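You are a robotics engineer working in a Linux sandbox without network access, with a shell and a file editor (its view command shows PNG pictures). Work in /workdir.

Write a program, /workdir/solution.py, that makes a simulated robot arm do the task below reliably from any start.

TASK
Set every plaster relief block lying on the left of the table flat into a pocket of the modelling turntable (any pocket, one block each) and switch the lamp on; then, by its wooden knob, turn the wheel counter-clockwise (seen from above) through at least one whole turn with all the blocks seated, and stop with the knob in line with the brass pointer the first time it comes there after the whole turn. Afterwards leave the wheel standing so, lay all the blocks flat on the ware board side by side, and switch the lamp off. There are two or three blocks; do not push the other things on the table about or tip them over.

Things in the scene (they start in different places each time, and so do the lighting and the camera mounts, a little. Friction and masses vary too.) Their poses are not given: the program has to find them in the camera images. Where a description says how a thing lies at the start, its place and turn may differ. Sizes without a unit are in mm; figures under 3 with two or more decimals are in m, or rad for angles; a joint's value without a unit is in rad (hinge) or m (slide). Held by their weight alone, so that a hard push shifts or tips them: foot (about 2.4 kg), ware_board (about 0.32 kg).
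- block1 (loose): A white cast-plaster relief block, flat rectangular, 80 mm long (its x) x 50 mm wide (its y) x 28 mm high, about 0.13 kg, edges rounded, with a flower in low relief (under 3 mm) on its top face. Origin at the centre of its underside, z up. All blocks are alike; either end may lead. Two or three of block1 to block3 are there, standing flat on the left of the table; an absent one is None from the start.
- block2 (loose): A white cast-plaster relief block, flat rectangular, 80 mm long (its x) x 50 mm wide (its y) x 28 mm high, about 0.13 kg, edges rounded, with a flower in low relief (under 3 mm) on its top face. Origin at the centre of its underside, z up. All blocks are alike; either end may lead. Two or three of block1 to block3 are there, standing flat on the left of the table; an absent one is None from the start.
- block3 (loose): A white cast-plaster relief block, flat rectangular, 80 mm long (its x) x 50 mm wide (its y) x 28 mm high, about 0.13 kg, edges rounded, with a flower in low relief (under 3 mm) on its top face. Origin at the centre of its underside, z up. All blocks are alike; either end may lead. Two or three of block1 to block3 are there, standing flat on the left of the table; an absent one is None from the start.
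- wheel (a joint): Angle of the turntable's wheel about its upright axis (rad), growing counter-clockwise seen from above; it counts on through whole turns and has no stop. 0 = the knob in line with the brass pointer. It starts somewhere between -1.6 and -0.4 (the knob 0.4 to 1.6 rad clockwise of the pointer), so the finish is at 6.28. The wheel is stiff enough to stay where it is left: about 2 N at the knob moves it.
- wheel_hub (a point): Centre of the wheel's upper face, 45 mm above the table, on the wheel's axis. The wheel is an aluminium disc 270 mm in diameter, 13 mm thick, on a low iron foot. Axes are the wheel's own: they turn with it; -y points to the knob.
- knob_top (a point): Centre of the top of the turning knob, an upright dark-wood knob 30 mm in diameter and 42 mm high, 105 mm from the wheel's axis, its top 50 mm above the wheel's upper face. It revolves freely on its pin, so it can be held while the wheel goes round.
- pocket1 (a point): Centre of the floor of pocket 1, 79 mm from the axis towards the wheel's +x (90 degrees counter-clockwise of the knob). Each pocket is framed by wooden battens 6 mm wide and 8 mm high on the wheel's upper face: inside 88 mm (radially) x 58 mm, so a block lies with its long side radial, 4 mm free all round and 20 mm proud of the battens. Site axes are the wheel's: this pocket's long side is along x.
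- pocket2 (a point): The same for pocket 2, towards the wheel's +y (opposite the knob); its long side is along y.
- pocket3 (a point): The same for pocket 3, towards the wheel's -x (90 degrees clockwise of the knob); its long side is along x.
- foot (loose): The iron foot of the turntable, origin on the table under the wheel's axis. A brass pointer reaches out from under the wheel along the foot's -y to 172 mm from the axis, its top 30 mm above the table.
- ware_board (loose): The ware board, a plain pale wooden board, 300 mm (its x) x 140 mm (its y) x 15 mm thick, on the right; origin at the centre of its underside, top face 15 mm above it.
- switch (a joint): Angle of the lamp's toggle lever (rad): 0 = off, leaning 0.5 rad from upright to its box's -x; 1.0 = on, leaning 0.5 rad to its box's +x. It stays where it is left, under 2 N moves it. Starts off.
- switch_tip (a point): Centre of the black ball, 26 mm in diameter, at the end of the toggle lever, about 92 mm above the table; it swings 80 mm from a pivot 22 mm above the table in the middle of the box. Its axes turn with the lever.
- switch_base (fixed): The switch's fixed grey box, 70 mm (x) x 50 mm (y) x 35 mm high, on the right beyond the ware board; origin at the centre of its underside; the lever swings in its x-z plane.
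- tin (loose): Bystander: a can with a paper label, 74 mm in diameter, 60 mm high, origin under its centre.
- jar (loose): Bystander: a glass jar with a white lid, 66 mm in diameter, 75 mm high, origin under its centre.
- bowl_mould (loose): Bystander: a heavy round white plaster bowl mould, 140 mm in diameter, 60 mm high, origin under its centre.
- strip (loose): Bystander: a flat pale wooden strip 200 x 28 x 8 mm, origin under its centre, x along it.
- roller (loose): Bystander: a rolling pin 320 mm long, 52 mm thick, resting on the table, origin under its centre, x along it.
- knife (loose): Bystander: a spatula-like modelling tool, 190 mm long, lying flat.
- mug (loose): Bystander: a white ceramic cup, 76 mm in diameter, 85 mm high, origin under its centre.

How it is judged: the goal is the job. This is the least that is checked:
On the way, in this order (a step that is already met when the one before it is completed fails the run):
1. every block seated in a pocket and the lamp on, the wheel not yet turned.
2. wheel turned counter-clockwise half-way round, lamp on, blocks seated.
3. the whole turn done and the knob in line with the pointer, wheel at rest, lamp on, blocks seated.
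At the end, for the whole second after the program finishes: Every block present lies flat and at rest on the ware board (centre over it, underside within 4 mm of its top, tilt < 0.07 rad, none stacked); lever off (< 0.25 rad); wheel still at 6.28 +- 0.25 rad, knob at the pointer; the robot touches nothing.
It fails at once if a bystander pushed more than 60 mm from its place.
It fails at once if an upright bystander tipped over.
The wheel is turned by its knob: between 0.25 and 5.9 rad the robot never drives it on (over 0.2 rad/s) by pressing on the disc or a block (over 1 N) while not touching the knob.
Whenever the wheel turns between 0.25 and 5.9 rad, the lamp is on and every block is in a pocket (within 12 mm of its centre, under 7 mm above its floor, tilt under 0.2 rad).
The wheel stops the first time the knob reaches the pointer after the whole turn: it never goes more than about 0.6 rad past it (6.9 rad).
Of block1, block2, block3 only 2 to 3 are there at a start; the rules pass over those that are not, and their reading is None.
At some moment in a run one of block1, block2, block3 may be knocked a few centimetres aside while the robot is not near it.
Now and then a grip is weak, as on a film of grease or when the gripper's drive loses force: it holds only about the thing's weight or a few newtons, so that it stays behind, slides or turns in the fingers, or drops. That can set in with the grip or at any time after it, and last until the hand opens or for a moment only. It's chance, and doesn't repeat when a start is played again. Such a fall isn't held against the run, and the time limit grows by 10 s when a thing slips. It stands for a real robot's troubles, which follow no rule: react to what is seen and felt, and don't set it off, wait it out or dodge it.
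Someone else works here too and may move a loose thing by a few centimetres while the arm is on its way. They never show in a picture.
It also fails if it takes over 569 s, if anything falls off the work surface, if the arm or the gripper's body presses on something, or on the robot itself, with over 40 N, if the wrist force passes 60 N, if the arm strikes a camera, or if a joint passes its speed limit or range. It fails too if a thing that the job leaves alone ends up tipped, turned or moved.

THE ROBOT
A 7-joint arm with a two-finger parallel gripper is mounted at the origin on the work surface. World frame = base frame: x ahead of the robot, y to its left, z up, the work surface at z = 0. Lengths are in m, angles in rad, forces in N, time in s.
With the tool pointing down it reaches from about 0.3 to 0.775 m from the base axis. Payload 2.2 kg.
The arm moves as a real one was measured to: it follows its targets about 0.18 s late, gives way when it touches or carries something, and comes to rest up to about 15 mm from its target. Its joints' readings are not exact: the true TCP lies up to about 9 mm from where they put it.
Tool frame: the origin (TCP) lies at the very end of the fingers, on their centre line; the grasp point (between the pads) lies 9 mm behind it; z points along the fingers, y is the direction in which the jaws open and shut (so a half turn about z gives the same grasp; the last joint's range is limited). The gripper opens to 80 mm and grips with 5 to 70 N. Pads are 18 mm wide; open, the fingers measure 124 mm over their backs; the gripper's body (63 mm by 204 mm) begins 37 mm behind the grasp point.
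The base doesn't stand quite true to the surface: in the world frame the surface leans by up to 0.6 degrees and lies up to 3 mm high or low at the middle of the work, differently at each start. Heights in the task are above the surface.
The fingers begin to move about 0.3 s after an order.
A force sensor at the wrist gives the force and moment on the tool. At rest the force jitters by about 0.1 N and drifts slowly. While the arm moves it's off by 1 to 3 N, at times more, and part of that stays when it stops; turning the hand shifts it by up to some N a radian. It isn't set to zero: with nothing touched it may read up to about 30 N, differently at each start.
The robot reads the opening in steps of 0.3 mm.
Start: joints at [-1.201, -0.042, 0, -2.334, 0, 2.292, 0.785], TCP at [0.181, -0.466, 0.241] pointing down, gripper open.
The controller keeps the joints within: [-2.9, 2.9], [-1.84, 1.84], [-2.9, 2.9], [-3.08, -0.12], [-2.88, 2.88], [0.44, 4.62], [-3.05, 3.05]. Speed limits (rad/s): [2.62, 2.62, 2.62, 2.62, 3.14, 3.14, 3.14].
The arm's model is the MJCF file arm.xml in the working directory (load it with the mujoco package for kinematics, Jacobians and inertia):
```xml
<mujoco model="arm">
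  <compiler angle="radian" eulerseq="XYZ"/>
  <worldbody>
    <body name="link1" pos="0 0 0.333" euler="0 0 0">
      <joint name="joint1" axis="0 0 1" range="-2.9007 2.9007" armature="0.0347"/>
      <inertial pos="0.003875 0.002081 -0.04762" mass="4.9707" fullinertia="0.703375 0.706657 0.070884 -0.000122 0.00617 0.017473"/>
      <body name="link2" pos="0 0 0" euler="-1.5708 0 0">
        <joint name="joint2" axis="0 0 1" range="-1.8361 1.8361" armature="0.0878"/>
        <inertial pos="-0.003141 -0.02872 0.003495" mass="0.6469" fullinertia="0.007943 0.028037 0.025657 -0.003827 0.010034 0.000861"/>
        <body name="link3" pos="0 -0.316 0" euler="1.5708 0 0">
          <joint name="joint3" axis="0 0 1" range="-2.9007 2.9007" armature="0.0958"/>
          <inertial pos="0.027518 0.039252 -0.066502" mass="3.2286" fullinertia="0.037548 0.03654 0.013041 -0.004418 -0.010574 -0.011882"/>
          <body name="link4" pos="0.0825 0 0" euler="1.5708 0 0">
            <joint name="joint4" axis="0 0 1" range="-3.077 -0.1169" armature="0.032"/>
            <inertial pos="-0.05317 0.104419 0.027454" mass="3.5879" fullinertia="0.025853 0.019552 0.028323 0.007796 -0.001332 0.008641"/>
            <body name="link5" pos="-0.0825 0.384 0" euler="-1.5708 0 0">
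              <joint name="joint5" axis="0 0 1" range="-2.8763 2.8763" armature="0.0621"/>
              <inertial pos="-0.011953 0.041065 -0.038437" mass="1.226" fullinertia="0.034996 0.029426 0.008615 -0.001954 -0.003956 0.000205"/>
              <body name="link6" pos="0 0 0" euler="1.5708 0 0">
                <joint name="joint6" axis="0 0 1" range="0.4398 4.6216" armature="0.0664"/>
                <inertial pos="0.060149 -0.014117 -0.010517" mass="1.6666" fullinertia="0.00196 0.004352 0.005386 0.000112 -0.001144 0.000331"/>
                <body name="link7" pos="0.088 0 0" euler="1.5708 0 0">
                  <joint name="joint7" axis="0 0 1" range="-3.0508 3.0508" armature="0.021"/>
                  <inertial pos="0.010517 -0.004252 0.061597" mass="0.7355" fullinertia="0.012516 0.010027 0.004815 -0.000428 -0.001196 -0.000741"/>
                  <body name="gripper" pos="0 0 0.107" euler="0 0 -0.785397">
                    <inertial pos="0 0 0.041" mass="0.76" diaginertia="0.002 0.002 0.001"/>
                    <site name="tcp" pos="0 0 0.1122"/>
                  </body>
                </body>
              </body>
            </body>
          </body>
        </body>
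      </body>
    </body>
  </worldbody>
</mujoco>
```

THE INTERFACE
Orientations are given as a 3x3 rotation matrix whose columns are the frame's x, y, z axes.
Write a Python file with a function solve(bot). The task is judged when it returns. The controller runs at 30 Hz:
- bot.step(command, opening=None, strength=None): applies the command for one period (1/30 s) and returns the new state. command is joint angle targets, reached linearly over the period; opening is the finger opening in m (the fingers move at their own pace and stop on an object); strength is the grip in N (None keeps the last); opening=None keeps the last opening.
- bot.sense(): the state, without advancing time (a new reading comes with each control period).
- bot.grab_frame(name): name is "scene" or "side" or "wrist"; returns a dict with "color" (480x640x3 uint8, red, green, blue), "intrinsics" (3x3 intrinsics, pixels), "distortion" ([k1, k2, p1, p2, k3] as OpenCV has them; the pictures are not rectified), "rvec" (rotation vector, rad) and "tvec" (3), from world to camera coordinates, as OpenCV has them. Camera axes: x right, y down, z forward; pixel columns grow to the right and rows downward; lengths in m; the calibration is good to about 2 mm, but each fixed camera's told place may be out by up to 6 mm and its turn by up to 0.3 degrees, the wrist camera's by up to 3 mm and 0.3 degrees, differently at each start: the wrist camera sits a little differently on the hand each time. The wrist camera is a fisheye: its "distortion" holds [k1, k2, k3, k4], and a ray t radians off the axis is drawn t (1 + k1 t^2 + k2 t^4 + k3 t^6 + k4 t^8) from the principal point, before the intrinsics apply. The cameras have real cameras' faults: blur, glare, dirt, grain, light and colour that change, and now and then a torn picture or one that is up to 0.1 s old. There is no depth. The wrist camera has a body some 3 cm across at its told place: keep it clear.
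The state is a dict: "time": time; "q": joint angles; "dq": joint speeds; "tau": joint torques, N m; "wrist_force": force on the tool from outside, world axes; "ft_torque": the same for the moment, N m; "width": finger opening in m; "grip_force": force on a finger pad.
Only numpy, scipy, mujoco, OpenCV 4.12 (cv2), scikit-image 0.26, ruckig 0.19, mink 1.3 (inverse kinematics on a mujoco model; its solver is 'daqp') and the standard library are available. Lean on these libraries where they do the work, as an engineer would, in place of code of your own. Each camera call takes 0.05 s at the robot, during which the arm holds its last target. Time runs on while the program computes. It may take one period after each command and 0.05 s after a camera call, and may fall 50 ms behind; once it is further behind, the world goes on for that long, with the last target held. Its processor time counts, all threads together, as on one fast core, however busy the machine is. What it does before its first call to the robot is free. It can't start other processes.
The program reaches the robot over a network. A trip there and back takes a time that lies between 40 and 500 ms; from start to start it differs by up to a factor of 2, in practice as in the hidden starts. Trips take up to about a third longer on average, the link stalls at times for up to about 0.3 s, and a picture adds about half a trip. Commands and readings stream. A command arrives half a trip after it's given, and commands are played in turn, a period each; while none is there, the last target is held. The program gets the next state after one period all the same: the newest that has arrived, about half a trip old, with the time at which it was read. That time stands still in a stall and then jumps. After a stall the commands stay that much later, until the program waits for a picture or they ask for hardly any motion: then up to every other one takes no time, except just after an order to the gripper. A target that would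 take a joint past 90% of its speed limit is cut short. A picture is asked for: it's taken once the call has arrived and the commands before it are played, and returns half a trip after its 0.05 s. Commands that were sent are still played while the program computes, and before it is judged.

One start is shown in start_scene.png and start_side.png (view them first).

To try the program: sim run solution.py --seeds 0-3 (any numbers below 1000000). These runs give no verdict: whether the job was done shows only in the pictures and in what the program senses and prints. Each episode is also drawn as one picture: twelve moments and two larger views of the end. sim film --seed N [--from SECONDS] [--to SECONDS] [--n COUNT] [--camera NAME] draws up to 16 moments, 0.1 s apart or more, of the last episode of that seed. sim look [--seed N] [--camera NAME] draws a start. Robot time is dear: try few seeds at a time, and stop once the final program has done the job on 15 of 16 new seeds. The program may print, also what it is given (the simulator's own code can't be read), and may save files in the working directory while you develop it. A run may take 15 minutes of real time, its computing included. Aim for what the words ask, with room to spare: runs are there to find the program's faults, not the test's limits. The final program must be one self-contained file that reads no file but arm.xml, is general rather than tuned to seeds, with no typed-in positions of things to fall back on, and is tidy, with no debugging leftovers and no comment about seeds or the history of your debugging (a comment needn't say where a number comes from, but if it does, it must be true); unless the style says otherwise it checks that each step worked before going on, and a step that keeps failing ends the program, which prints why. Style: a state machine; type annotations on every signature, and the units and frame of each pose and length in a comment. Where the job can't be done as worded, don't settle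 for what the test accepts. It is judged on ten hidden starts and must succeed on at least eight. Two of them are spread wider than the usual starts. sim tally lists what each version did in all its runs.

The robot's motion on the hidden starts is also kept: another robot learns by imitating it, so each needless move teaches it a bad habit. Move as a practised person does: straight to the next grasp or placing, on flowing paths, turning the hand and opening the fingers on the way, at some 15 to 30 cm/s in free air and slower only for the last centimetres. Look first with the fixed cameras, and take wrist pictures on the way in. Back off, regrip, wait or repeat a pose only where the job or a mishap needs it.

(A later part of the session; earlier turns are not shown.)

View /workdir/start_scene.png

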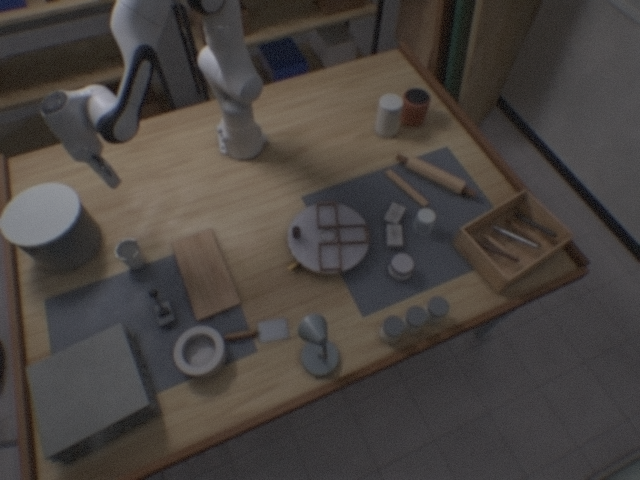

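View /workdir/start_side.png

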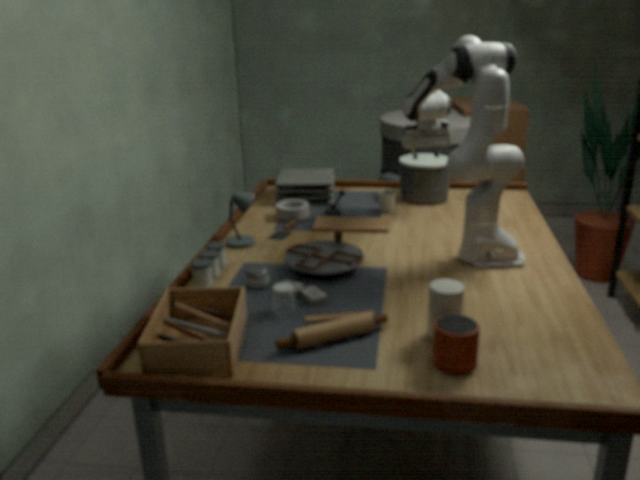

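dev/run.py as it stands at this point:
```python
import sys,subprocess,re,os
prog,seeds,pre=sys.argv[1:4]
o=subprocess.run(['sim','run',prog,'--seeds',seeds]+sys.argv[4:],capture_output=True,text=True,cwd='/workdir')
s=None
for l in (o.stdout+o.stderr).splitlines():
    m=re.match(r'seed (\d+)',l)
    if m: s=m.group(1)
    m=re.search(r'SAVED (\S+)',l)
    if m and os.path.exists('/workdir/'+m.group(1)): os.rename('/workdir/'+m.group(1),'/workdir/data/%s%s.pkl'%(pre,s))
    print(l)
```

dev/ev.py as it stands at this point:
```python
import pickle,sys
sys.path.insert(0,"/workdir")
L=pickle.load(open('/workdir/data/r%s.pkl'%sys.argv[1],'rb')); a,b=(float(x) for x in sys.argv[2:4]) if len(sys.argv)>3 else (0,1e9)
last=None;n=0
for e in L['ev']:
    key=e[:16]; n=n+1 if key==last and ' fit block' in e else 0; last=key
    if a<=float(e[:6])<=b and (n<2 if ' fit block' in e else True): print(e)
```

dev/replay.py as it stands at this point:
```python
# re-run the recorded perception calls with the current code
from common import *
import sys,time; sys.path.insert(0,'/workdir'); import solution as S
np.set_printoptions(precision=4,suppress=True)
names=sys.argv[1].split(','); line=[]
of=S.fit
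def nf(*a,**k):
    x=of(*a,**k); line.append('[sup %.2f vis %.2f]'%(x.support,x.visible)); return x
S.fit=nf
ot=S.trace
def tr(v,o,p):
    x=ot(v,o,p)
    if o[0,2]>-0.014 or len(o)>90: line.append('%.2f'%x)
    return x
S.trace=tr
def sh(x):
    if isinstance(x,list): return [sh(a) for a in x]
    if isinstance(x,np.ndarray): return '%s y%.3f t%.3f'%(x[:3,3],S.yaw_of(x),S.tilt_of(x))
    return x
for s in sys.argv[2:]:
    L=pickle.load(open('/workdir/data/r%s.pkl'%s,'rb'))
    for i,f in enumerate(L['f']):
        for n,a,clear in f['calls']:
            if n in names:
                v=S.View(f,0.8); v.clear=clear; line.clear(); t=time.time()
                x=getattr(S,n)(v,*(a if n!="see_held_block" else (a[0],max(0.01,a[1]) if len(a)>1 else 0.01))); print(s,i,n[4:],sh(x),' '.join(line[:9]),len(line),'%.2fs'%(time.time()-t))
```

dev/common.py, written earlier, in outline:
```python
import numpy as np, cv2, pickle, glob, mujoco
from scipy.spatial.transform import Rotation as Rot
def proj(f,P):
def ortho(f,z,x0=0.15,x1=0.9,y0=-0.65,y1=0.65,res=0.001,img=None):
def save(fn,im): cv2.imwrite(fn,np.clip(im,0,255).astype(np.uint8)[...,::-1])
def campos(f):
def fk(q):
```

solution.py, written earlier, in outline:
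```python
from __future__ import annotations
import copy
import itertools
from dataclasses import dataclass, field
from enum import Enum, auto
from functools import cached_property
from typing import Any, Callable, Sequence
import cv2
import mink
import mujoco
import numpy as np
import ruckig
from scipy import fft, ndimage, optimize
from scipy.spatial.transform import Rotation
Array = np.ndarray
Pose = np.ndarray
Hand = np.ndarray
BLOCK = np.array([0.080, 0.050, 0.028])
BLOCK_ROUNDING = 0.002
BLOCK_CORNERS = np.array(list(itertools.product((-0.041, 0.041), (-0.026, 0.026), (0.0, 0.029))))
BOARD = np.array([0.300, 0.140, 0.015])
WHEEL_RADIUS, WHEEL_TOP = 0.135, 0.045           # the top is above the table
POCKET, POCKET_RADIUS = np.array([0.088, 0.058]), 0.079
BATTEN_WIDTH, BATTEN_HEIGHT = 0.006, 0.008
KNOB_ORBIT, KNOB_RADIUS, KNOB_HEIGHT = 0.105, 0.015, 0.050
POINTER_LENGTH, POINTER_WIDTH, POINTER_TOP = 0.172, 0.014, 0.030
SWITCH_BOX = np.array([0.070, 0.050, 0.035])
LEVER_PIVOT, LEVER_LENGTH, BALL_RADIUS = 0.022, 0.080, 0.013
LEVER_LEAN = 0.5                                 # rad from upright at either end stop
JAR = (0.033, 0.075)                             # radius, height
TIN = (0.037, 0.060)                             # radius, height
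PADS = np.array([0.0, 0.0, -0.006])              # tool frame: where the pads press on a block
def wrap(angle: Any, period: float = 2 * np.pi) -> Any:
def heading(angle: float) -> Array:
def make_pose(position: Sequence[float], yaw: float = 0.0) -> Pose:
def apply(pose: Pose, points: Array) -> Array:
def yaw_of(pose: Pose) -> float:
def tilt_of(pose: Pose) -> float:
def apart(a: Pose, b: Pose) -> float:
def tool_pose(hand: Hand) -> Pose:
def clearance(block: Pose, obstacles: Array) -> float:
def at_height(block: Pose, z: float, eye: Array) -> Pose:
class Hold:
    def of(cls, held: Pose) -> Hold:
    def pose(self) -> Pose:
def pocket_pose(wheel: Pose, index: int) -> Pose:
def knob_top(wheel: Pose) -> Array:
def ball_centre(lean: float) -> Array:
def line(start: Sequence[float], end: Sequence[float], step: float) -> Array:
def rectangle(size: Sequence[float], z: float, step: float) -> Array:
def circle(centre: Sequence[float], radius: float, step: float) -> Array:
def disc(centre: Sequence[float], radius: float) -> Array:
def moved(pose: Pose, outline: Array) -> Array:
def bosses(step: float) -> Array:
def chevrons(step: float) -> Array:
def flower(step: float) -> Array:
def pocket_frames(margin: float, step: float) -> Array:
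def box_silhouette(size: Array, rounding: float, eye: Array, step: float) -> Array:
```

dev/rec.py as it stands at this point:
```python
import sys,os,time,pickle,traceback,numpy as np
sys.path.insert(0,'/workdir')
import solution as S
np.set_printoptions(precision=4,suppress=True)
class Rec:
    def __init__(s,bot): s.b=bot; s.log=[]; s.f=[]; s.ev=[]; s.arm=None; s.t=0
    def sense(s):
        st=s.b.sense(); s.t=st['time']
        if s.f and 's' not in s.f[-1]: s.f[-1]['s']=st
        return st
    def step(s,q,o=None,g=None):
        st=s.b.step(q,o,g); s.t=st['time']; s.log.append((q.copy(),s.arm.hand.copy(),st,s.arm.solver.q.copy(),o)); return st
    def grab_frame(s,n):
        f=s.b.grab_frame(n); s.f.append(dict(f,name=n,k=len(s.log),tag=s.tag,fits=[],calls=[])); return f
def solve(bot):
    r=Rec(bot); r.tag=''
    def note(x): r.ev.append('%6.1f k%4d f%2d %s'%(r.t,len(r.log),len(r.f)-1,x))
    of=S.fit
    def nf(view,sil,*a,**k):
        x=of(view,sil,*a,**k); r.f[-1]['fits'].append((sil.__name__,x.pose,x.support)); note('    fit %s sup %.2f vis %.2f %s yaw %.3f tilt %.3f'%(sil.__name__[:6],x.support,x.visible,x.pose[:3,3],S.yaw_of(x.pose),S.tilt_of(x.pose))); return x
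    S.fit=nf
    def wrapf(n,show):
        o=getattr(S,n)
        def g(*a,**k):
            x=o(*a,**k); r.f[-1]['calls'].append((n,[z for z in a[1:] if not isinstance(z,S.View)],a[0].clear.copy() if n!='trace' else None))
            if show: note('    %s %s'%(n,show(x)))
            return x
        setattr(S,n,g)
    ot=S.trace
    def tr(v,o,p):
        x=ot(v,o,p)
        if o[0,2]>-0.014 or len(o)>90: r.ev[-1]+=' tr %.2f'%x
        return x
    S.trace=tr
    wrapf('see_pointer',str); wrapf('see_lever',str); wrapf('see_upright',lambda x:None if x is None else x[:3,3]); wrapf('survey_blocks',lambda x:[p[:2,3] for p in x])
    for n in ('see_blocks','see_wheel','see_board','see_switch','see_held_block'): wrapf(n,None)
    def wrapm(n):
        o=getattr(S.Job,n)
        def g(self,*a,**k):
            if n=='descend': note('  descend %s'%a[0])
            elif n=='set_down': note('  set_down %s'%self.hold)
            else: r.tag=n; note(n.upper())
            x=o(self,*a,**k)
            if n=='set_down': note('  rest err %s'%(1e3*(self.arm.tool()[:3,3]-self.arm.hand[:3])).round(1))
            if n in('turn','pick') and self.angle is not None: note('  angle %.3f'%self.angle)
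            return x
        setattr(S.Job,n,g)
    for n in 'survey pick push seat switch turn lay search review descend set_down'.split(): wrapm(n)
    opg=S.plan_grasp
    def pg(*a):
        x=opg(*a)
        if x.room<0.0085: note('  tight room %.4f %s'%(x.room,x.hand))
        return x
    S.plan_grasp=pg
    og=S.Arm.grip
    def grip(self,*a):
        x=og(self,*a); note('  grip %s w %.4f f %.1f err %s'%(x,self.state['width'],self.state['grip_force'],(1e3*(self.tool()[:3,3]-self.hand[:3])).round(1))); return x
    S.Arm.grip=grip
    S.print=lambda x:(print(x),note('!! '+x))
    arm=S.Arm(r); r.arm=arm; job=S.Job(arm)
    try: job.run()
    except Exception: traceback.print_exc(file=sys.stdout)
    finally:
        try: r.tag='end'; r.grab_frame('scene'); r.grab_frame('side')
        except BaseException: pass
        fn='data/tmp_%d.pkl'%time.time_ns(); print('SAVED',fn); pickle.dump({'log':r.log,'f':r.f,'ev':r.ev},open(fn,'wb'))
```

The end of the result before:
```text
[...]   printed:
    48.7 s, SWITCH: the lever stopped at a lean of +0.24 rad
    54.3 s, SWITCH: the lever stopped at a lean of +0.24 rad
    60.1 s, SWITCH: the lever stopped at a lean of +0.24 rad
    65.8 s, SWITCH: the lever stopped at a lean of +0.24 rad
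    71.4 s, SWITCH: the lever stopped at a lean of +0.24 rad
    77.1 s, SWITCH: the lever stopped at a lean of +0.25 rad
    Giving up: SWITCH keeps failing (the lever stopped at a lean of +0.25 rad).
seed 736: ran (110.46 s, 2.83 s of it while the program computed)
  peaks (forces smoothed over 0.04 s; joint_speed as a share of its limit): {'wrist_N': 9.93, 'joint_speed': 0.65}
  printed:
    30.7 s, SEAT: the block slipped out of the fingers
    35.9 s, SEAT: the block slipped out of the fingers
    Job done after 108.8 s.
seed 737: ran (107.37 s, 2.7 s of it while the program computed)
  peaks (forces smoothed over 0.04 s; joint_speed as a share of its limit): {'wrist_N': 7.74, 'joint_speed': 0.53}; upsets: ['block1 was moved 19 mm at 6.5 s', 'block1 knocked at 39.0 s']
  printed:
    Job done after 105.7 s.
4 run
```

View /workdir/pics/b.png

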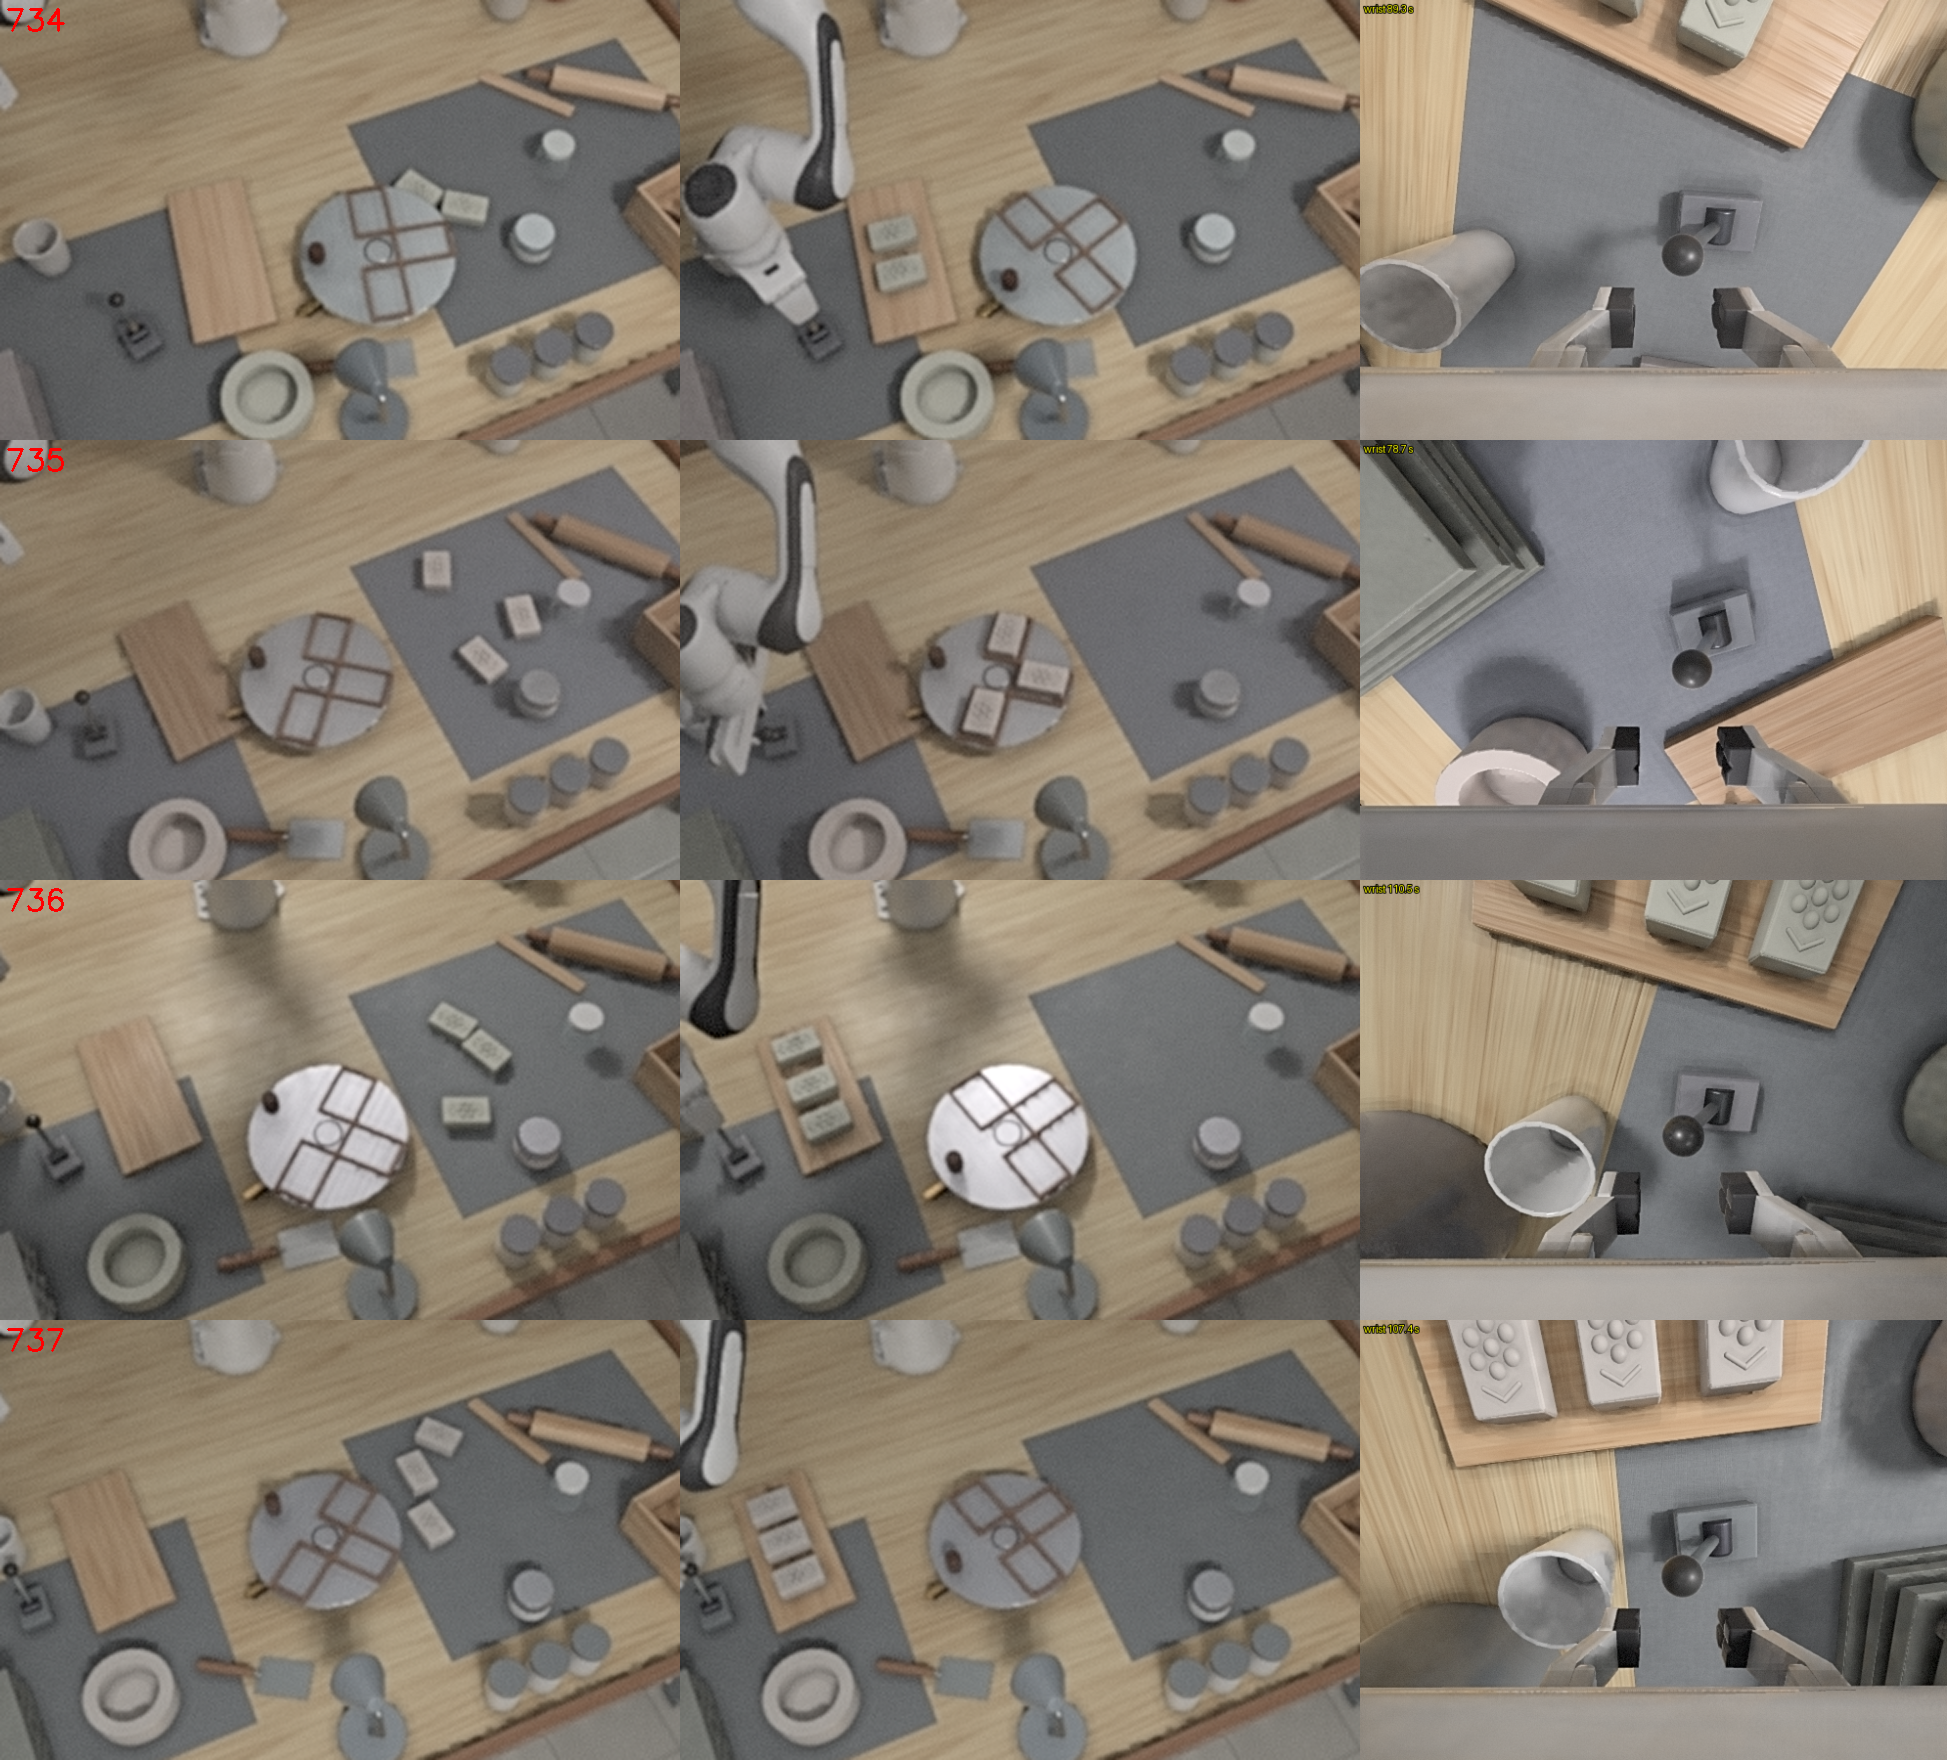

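```bash
cd /workdir/dev; sed 's/^    try: job.run()/    S.Job.MAX_FAILURES=2\n    try: job.run()/' rec.py > rec2.py; python run.py dev/rec2.py 735 r | grep -v 'drawn\|SAVED'; python ev.py 735 36 60; python replay.py see_switch 735 100 101 102 103 104 105 106 107 13 14 17 20 26 402 5 506 622 7 713 721 723 9; python show.py 735 9 10 11 -q
```

View /workdir/pics/a.png

```text
seed 735: ran (112.42 s, 3.17 s of it while the program computed)
  peaks (forces smoothed over 0.04 s; joint_speed as a share of its limit): {'wrist_N': 13.86, 'joint_speed': 0.4}; upsets: ['block3 knocked at 29.0 s']
  printed:
    49.6 s, TURN: a block is not seated in its pocket
    Job done after 109.0 s.
1 run
  36.4 k 812 f 8     fit block_ sup 0.85 vis 0.80 [ 0.6034 -0.0983  0.0948] yaw -0.685 tilt 0.199 tr 0.47 tr 0.75
  36.4 k 812 f 8     fit block_ sup 0.66 vis 0.65 [ 0.5949 -0.0936  0.0971] yaw -0.688 tilt 0.295 tr 0.34 tr 0.70
  36.4 k 812 f 8     fit batten sup 0.71 vis 0.17 [ 0.5458 -0.051   0.0445] yaw -0.709 tilt 0.000
  36.4 k 812 f 8     fit batten sup 0.53 vis 0.23 [ 0.5505 -0.0636  0.0523] yaw -0.656 tilt 0.000
  36.4 k 812 f 8     fit batten sup 0.93 vis 0.12 [ 0.5427 -0.0562  0.0514] yaw -0.665 tilt 0.000
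  36.4 k 812 f 8   set_down Hold(grip=array([ 0.0029, -0.0016,  0.0238]), swing=np.float64(-0.0015950428465917397), lean=np.float64(-0.17706116351793838))
  36.4 k 812 f 8   descend [ 0.6088 -0.1047  0.0715 -0.6652  0.    ]
  38.6 k 875 f 8   rest err [0.8 0.3 0.8]
  38.6 k 875 f 8 SWITCH
  41.9 k 950 f 9     fit switch sup 0.82 vis 1.00 [ 0.4654 -0.4427  0.0013] yaw -0.320 tilt 0.000
  41.9 k 950 f 9     see_lever -0.48976013986511313
  41.9 k 950 f 9   descend [ 0.429  -0.4307  0.0875 -1.8903  0.    ]
  46.6 k1057 f10     see_lever 0.4945171339899883
  46.6 k1057 f10 TURN
  49.6 k1121 f11     fit batten sup 0.93 vis 0.83 [ 0.5451 -0.0557  0.0494] yaw -0.681 tilt 0.001
  49.6 k1121 f11     fit batten sup 0.52 vis 0.88 [ 0.5948 -0.0961  0.0495] yaw -0.682 tilt 0.000
  49.6 k1121 f11     fit batten sup 0.46 vis 0.84 [ 0.5855 -0.0065  0.0507] yaw -0.683 tilt 0.000
  49.6 k1121 f11     fit block_ sup 0.97 vis 1.00 [0.5941 0.0128 0.0463] yaw 0.886 tilt 0.006 tr 0.40
  49.6 k1121 f11 !! 49.6 s, TURN: a block is not seated in its pocket
  49.6 k1121 f11 PICK
  52.0 k1162 f12     fit block_ sup 0.97 vis 1.00 [ 0.4847 -0.0066  0.0513] yaw 2.464 tilt 0.022 tr 0.45
  52.0 k1162 f12     fit block_ sup 0.92 vis 1.00 [ 0.5469 -0.0497  0.0521] yaw 0.892 tilt 0.004 tr 0.12
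  52.0 k1162 f12     fit batten sup 0.79 vis 0.69 [ 0.5444 -0.0544  0.0496] yaw -0.681 tilt 0.001
  52.0 k1162 f12     fit batten sup 0.46 vis 0.89 [ 0.4944 -0.0139  0.0493] yaw -0.684 tilt 0.000
  52.0 k1162 f12     fit batten sup 0.44 vis 0.67 [ 0.5038 -0.1036  0.0513] yaw -0.687 tilt 0.000
  52.0 k1162 f12 TURN
  54.4 k1203 f13     fit batten sup 0.97 vis 0.70 [ 0.5453 -0.0553  0.049 ] yaw -0.684 tilt 0.001
  54.4 k1203 f13     fit batten sup 0.51 vis 0.83 [ 0.5948 -0.0958  0.049 ] yaw -0.683 tilt 0.001
  54.4 k1203 f13     fit batten sup 0.76 vis 0.73 [ 0.5494 -0.0588  0.0485] yaw -0.685 tilt 0.001
  54.4 k1203 f13     fit block_ sup 0.98 vis 1.00 [0.5941 0.0126 0.0465] yaw 0.887 tilt 0.003 tr 0.44
  54.4 k1203 f13     see_pointer (1.0556310902471695, -0.060379424768573386)
  54.4 k1203 f13   descend [ 0.4789 -0.1367  0.083  -0.0996  0.    ]
  57.8 k1299 f13   grip True w 0.0293 f 25.0 err [ 0.6 -0.2 -0.4]
735 9 switch [ 0.4654 -0.4427  0.0013] y-0.320 t0.000 [sup 0.82 vis 1.00] 1 0.16s
100 8 switch [ 0.5056 -0.427   0.0011] y0.147 t0.000 [sup 0.79 vis 1.00] 1 0.12s
101 9 switch [ 0.4731 -0.3986  0.0004] y0.019 t0.001 [sup 0.93 vis 1.00] 1 0.10s
102 7 switch [ 0.5674 -0.3871 -0.0053] y0.209 t0.000 [sup 0.81 vis 1.00] 1 0.09s
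103 9 switch [ 0.4565 -0.3869 -0.0033] y-0.114 t0.001 [sup 0.82 vis 1.00] 1 0.11s
104 7 switch [ 0.5079 -0.4293 -0.0006] y0.226 t0.001 [sup 0.86 vis 1.00] 1 0.11s
105 7 switch [ 0.4596 -0.548   0.0043] y-0.286 t0.000 [sup 0.82 vis 1.00] 1 0.11s
106 8 switch [ 0.5123 -0.4473 -0.0036] y0.004 t0.001 [sup 0.75 vis 1.00] 1 0.13s
107 10 switch [ 0.475  -0.4272 -0.0021] y-0.390 t0.000 [sup 0.81 vis 1.00] 1 0.15s
13 14 switch [ 0.5986 -0.3984  0.003 ] y-0.191 t0.001 [sup 0.82 vis 1.00] 1 0.10s
14 9 switch [ 0.5058 -0.5119  0.0064] y-0.311 t0.001 [sup 0.84 vis 1.00] 1 0.09s
17 11 switch [ 0.4777 -0.4763 -0.0002] y-0.200 t0.001 [sup 0.81 vis 1.00] 1 0.10s
20 9 switch [ 0.5784 -0.4057  0.0074] y-0.078 t0.001 [sup 0.84 vis 1.00] 1 0.12s
26 7 switch [ 0.4997 -0.3977  0.0027] y0.341 t0.001 [sup 0.82 vis 1.00] 1 0.13s
402 7 switch [ 0.5144 -0.4657 -0.0009] y-0.299 t0.000 [sup 0.69 vis 1.00] 1 0.13s
5 10 switch [ 0.4665 -0.5403 -0.0055] y0.023 t0.000 [sup 0.82 vis 1.00] 1 0.13s
506 12 switch [ 0.4951 -0.4475  0.0012] y0.241 t0.001 [sup 0.76 vis 1.00] 1 0.10s
622 7 switch None [sup 0.61 vis 0.82] 1 0.13s
622 7 switch [ 0.4734 -0.5353 -0.0004] y-0.110 t0.001 [sup 0.81 vis 1.00] 1 0.12s
7 7 switch [ 0.5058 -0.4687 -0.0005] y0.281 t0.000 [sup 0.78 vis 1.00] 1 0.11s
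713 10 switch [ 0.4416 -0.3722 -0.0042] y0.070 t0.001 [sup 0.84 vis 1.00] 1 0.13s
721 9 switch [ 0.4133 -0.4897  0.0036] y-0.262 t0.000 [sup 0.80 vis 1.00] 1 0.13s
723 9 switch [ 0.4685 -0.464  -0.0003] y-0.105 t0.001 [sup 0.84 vis 1.00] 1 0.13s
9 9 switch [ 0.4982 -0.4371  0.0064] y-0.224 t0.000 [sup 0.85 vis 1.00] 1 0.12s
```

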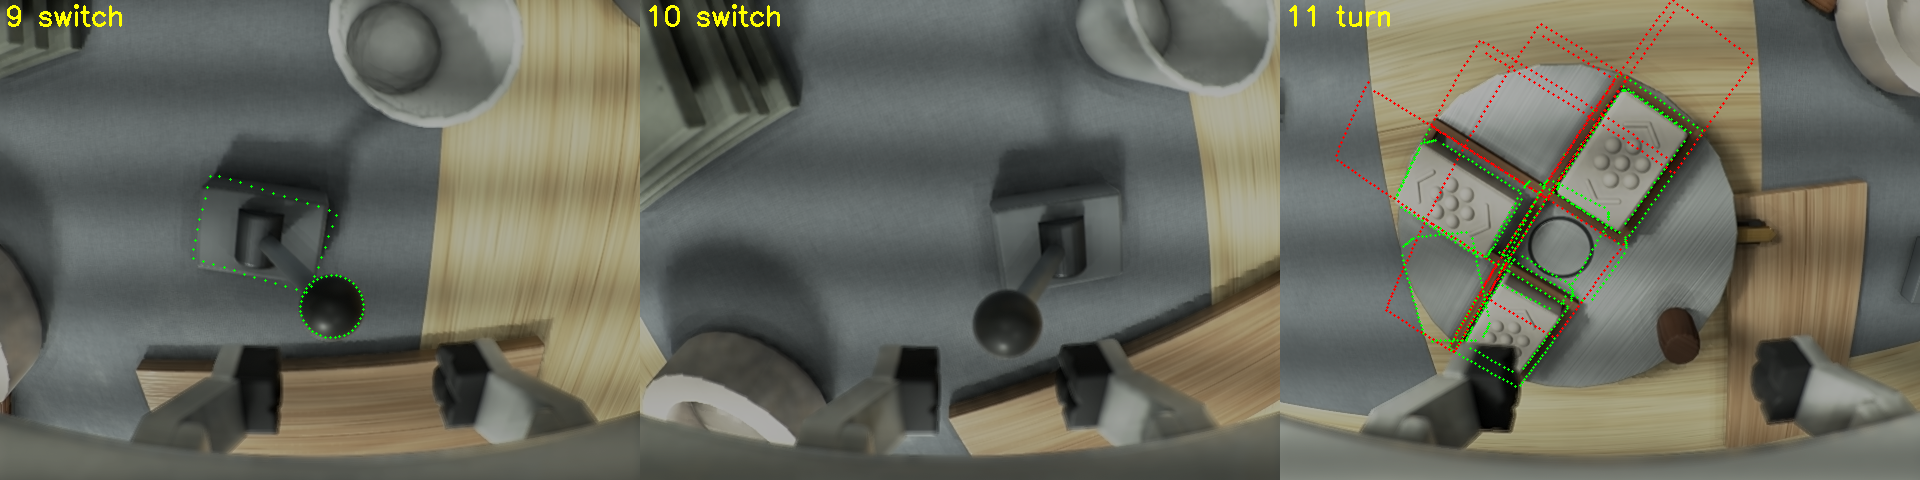

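```bash
cd /workdir/dev; cat > t25.py <<'E'
from common import *
import sys,time; sys.path.insert(0,'/workdir'); from solution import *
def ball(view,switch):
    grid = Grid(switch[:2, 3], np.array([0.07, 0.07]), 0.001)
    local = (grid.points - switch[:2, 3]) @ switch[:2, :2]; best=0.45,None
    for height in (0.092, 0.097, 0.102):
        rim = circle([0, 0, height], 1.03 * BALL_RADIUS, 0.001)
        scores = (match(view, rim, grid, switch[2, 3], np.zeros(1), WRIST_FLOOR)[0]
                  + match(view, rim, grid, switch[2, 3], np.zeros(1), 0.02, -view.image.mean(axis=2))[0]) / 2
        lean = np.arcsin(np.clip(local[..., 0] / LEVER_LENGTH, -1, 1))
        scores *= ((np.abs(local[..., 1]) < 0.035) & (np.abs(LEVER_PIVOT + LEVER_LENGTH * np.cos(lean) - height) < 0.005))
        if scores.max() > best[0]: best = scores.max(), grid.points.reshape(-1,2)[scores.argmax()]
    return best[1]
D=[]
for fn in sorted(glob.glob('/workdir/data/r*.pkl')):
    L=pickle.load(open(fn,'rb')); F=L['f']
    i=[i for i,f in enumerate(F) if any(c[0]=='see_switch' for c in f['calls'])][-1]
    c=[c for c in F[i]['calls'] if c[0]=='see_switch'][-1]; v=View(F[i],.8); v.clear=c[2]
    box=see_switch(v,c[1][0]); c2=[c for c in F[i+1]['calls'] if c[0]=='see_lever']
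    if not c2: continue
    v2=View(F[i+1],.8); v2.clear=c2[0][2]; b=ball(v2,box); d=b-apply(box,ball_centre(-.5))[:2]; y=np.arctan2(d[1],d[0])
    D.append((fn[14:-4],F[i],c,y,box))
    print(fn[14:-4],'survey %.2f fit %.3f balls %.3f diff %+.3f len %.4f z %.4f'%(yaw_of(c[1][0]),yaw_of(box),y,yaw_of(box)-y,np.linalg.norm(d),box[2,3]))
pickle.dump(D,open('/tmp/sw.pkl','wb'))
ims=[]
for s,f,c,y,box in D:
    v=View(f,.8); u=v.project(apply(box,np.array([[-.01,0,.05]])))[0].astype(int); im=np.pad(f['color'],((110,110),(110,110),(0,0)))[u[1]:u[1]+220,u[0]:u[0]+220].astype(float); ims.append(cv2.resize(np.clip(im*110/im.mean(),0,255).astype(np.uint8),None,fx=1.4,fy=1.4))
while len(ims)%6: ims.append(ims[0]*0)
save('/workdir/pics/a.png',np.vstack([np.hstack(ims[i:i+6]) for i in range(0,len(ims),6)]))
E
python t25.py
```

View /workdir/pics/a.png

```text
r100 survey -0.00 fit 0.147 balls 0.073 diff +0.074 len 0.0771 z 0.0011
r101 survey 0.30 fit 0.019 balls -0.016 diff +0.035 len 0.0764 z 0.0004
r102 survey 0.30 fit 0.209 balls 0.195 diff +0.013 len 0.0770 z -0.0053
r103 survey -0.40 fit -0.114 balls -0.161 diff +0.047 len 0.0771 z -0.0033
r104 survey -0.00 fit 0.226 balls 0.192 diff +0.034 len 0.0769 z -0.0006
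r105 survey -0.20 fit -0.286 balls -0.193 diff -0.093 len 0.0773 z 0.0043
r106 survey -0.00 fit 0.004 balls 0.185 diff -0.181 len 0.0767 z -0.0036
r107 survey -0.00 fit -0.390 balls -0.244 diff -0.146 len 0.0768 z -0.0021
r13 survey -0.00 fit -0.191 balls -0.227 diff +0.036 len 0.0767 z 0.0030
r14 survey -0.00 fit -0.311 balls -0.304 diff -0.006 len 0.0761 z 0.0064
r17 survey -0.00 fit -0.200 balls -0.257 diff +0.057 len 0.0771 z -0.0002
r20 survey 0.10 fit -0.078 balls -0.105 diff +0.027 len 0.0768 z 0.0074
r26 survey -0.00 fit 0.341 balls 0.270 diff +0.071 len 0.0779 z 0.0027
r402 survey -0.20 fit -0.299 balls -0.174 diff -0.125 len 0.0768 z -0.0009
r5 survey -0.00 fit 0.023 balls -0.040 diff +0.063 len 0.0774 z -0.0055
r506 survey -0.00 fit 0.241 balls 0.186 diff +0.055 len 0.0766 z 0.0012
r622 survey 0.20 fit -0.110 balls -0.199 diff +0.089 len 0.0767 z -0.0004
r7 survey -0.00 fit 0.281 balls 0.244 diff +0.037 len 0.0771 z -0.0005
r713 survey -0.00 fit 0.070 balls 0.036 diff +0.034 len 0.0763 z -0.0042
r721 survey -0.00 fit -0.262 balls -0.155 diff -0.106 len 0.0770 z 0.0036
r723 survey -0.00 fit -0.105 balls -0.000 diff -0.105 len 0.0772 z -0.0003
r735 survey -0.00 fit -0.320 balls -0.159 diff -0.161 len 0.0764 z 0.0013
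r9 survey -0.40 fit -0.224 balls -0.298 diff +0.074 len 0.0768 z 0.0064
```

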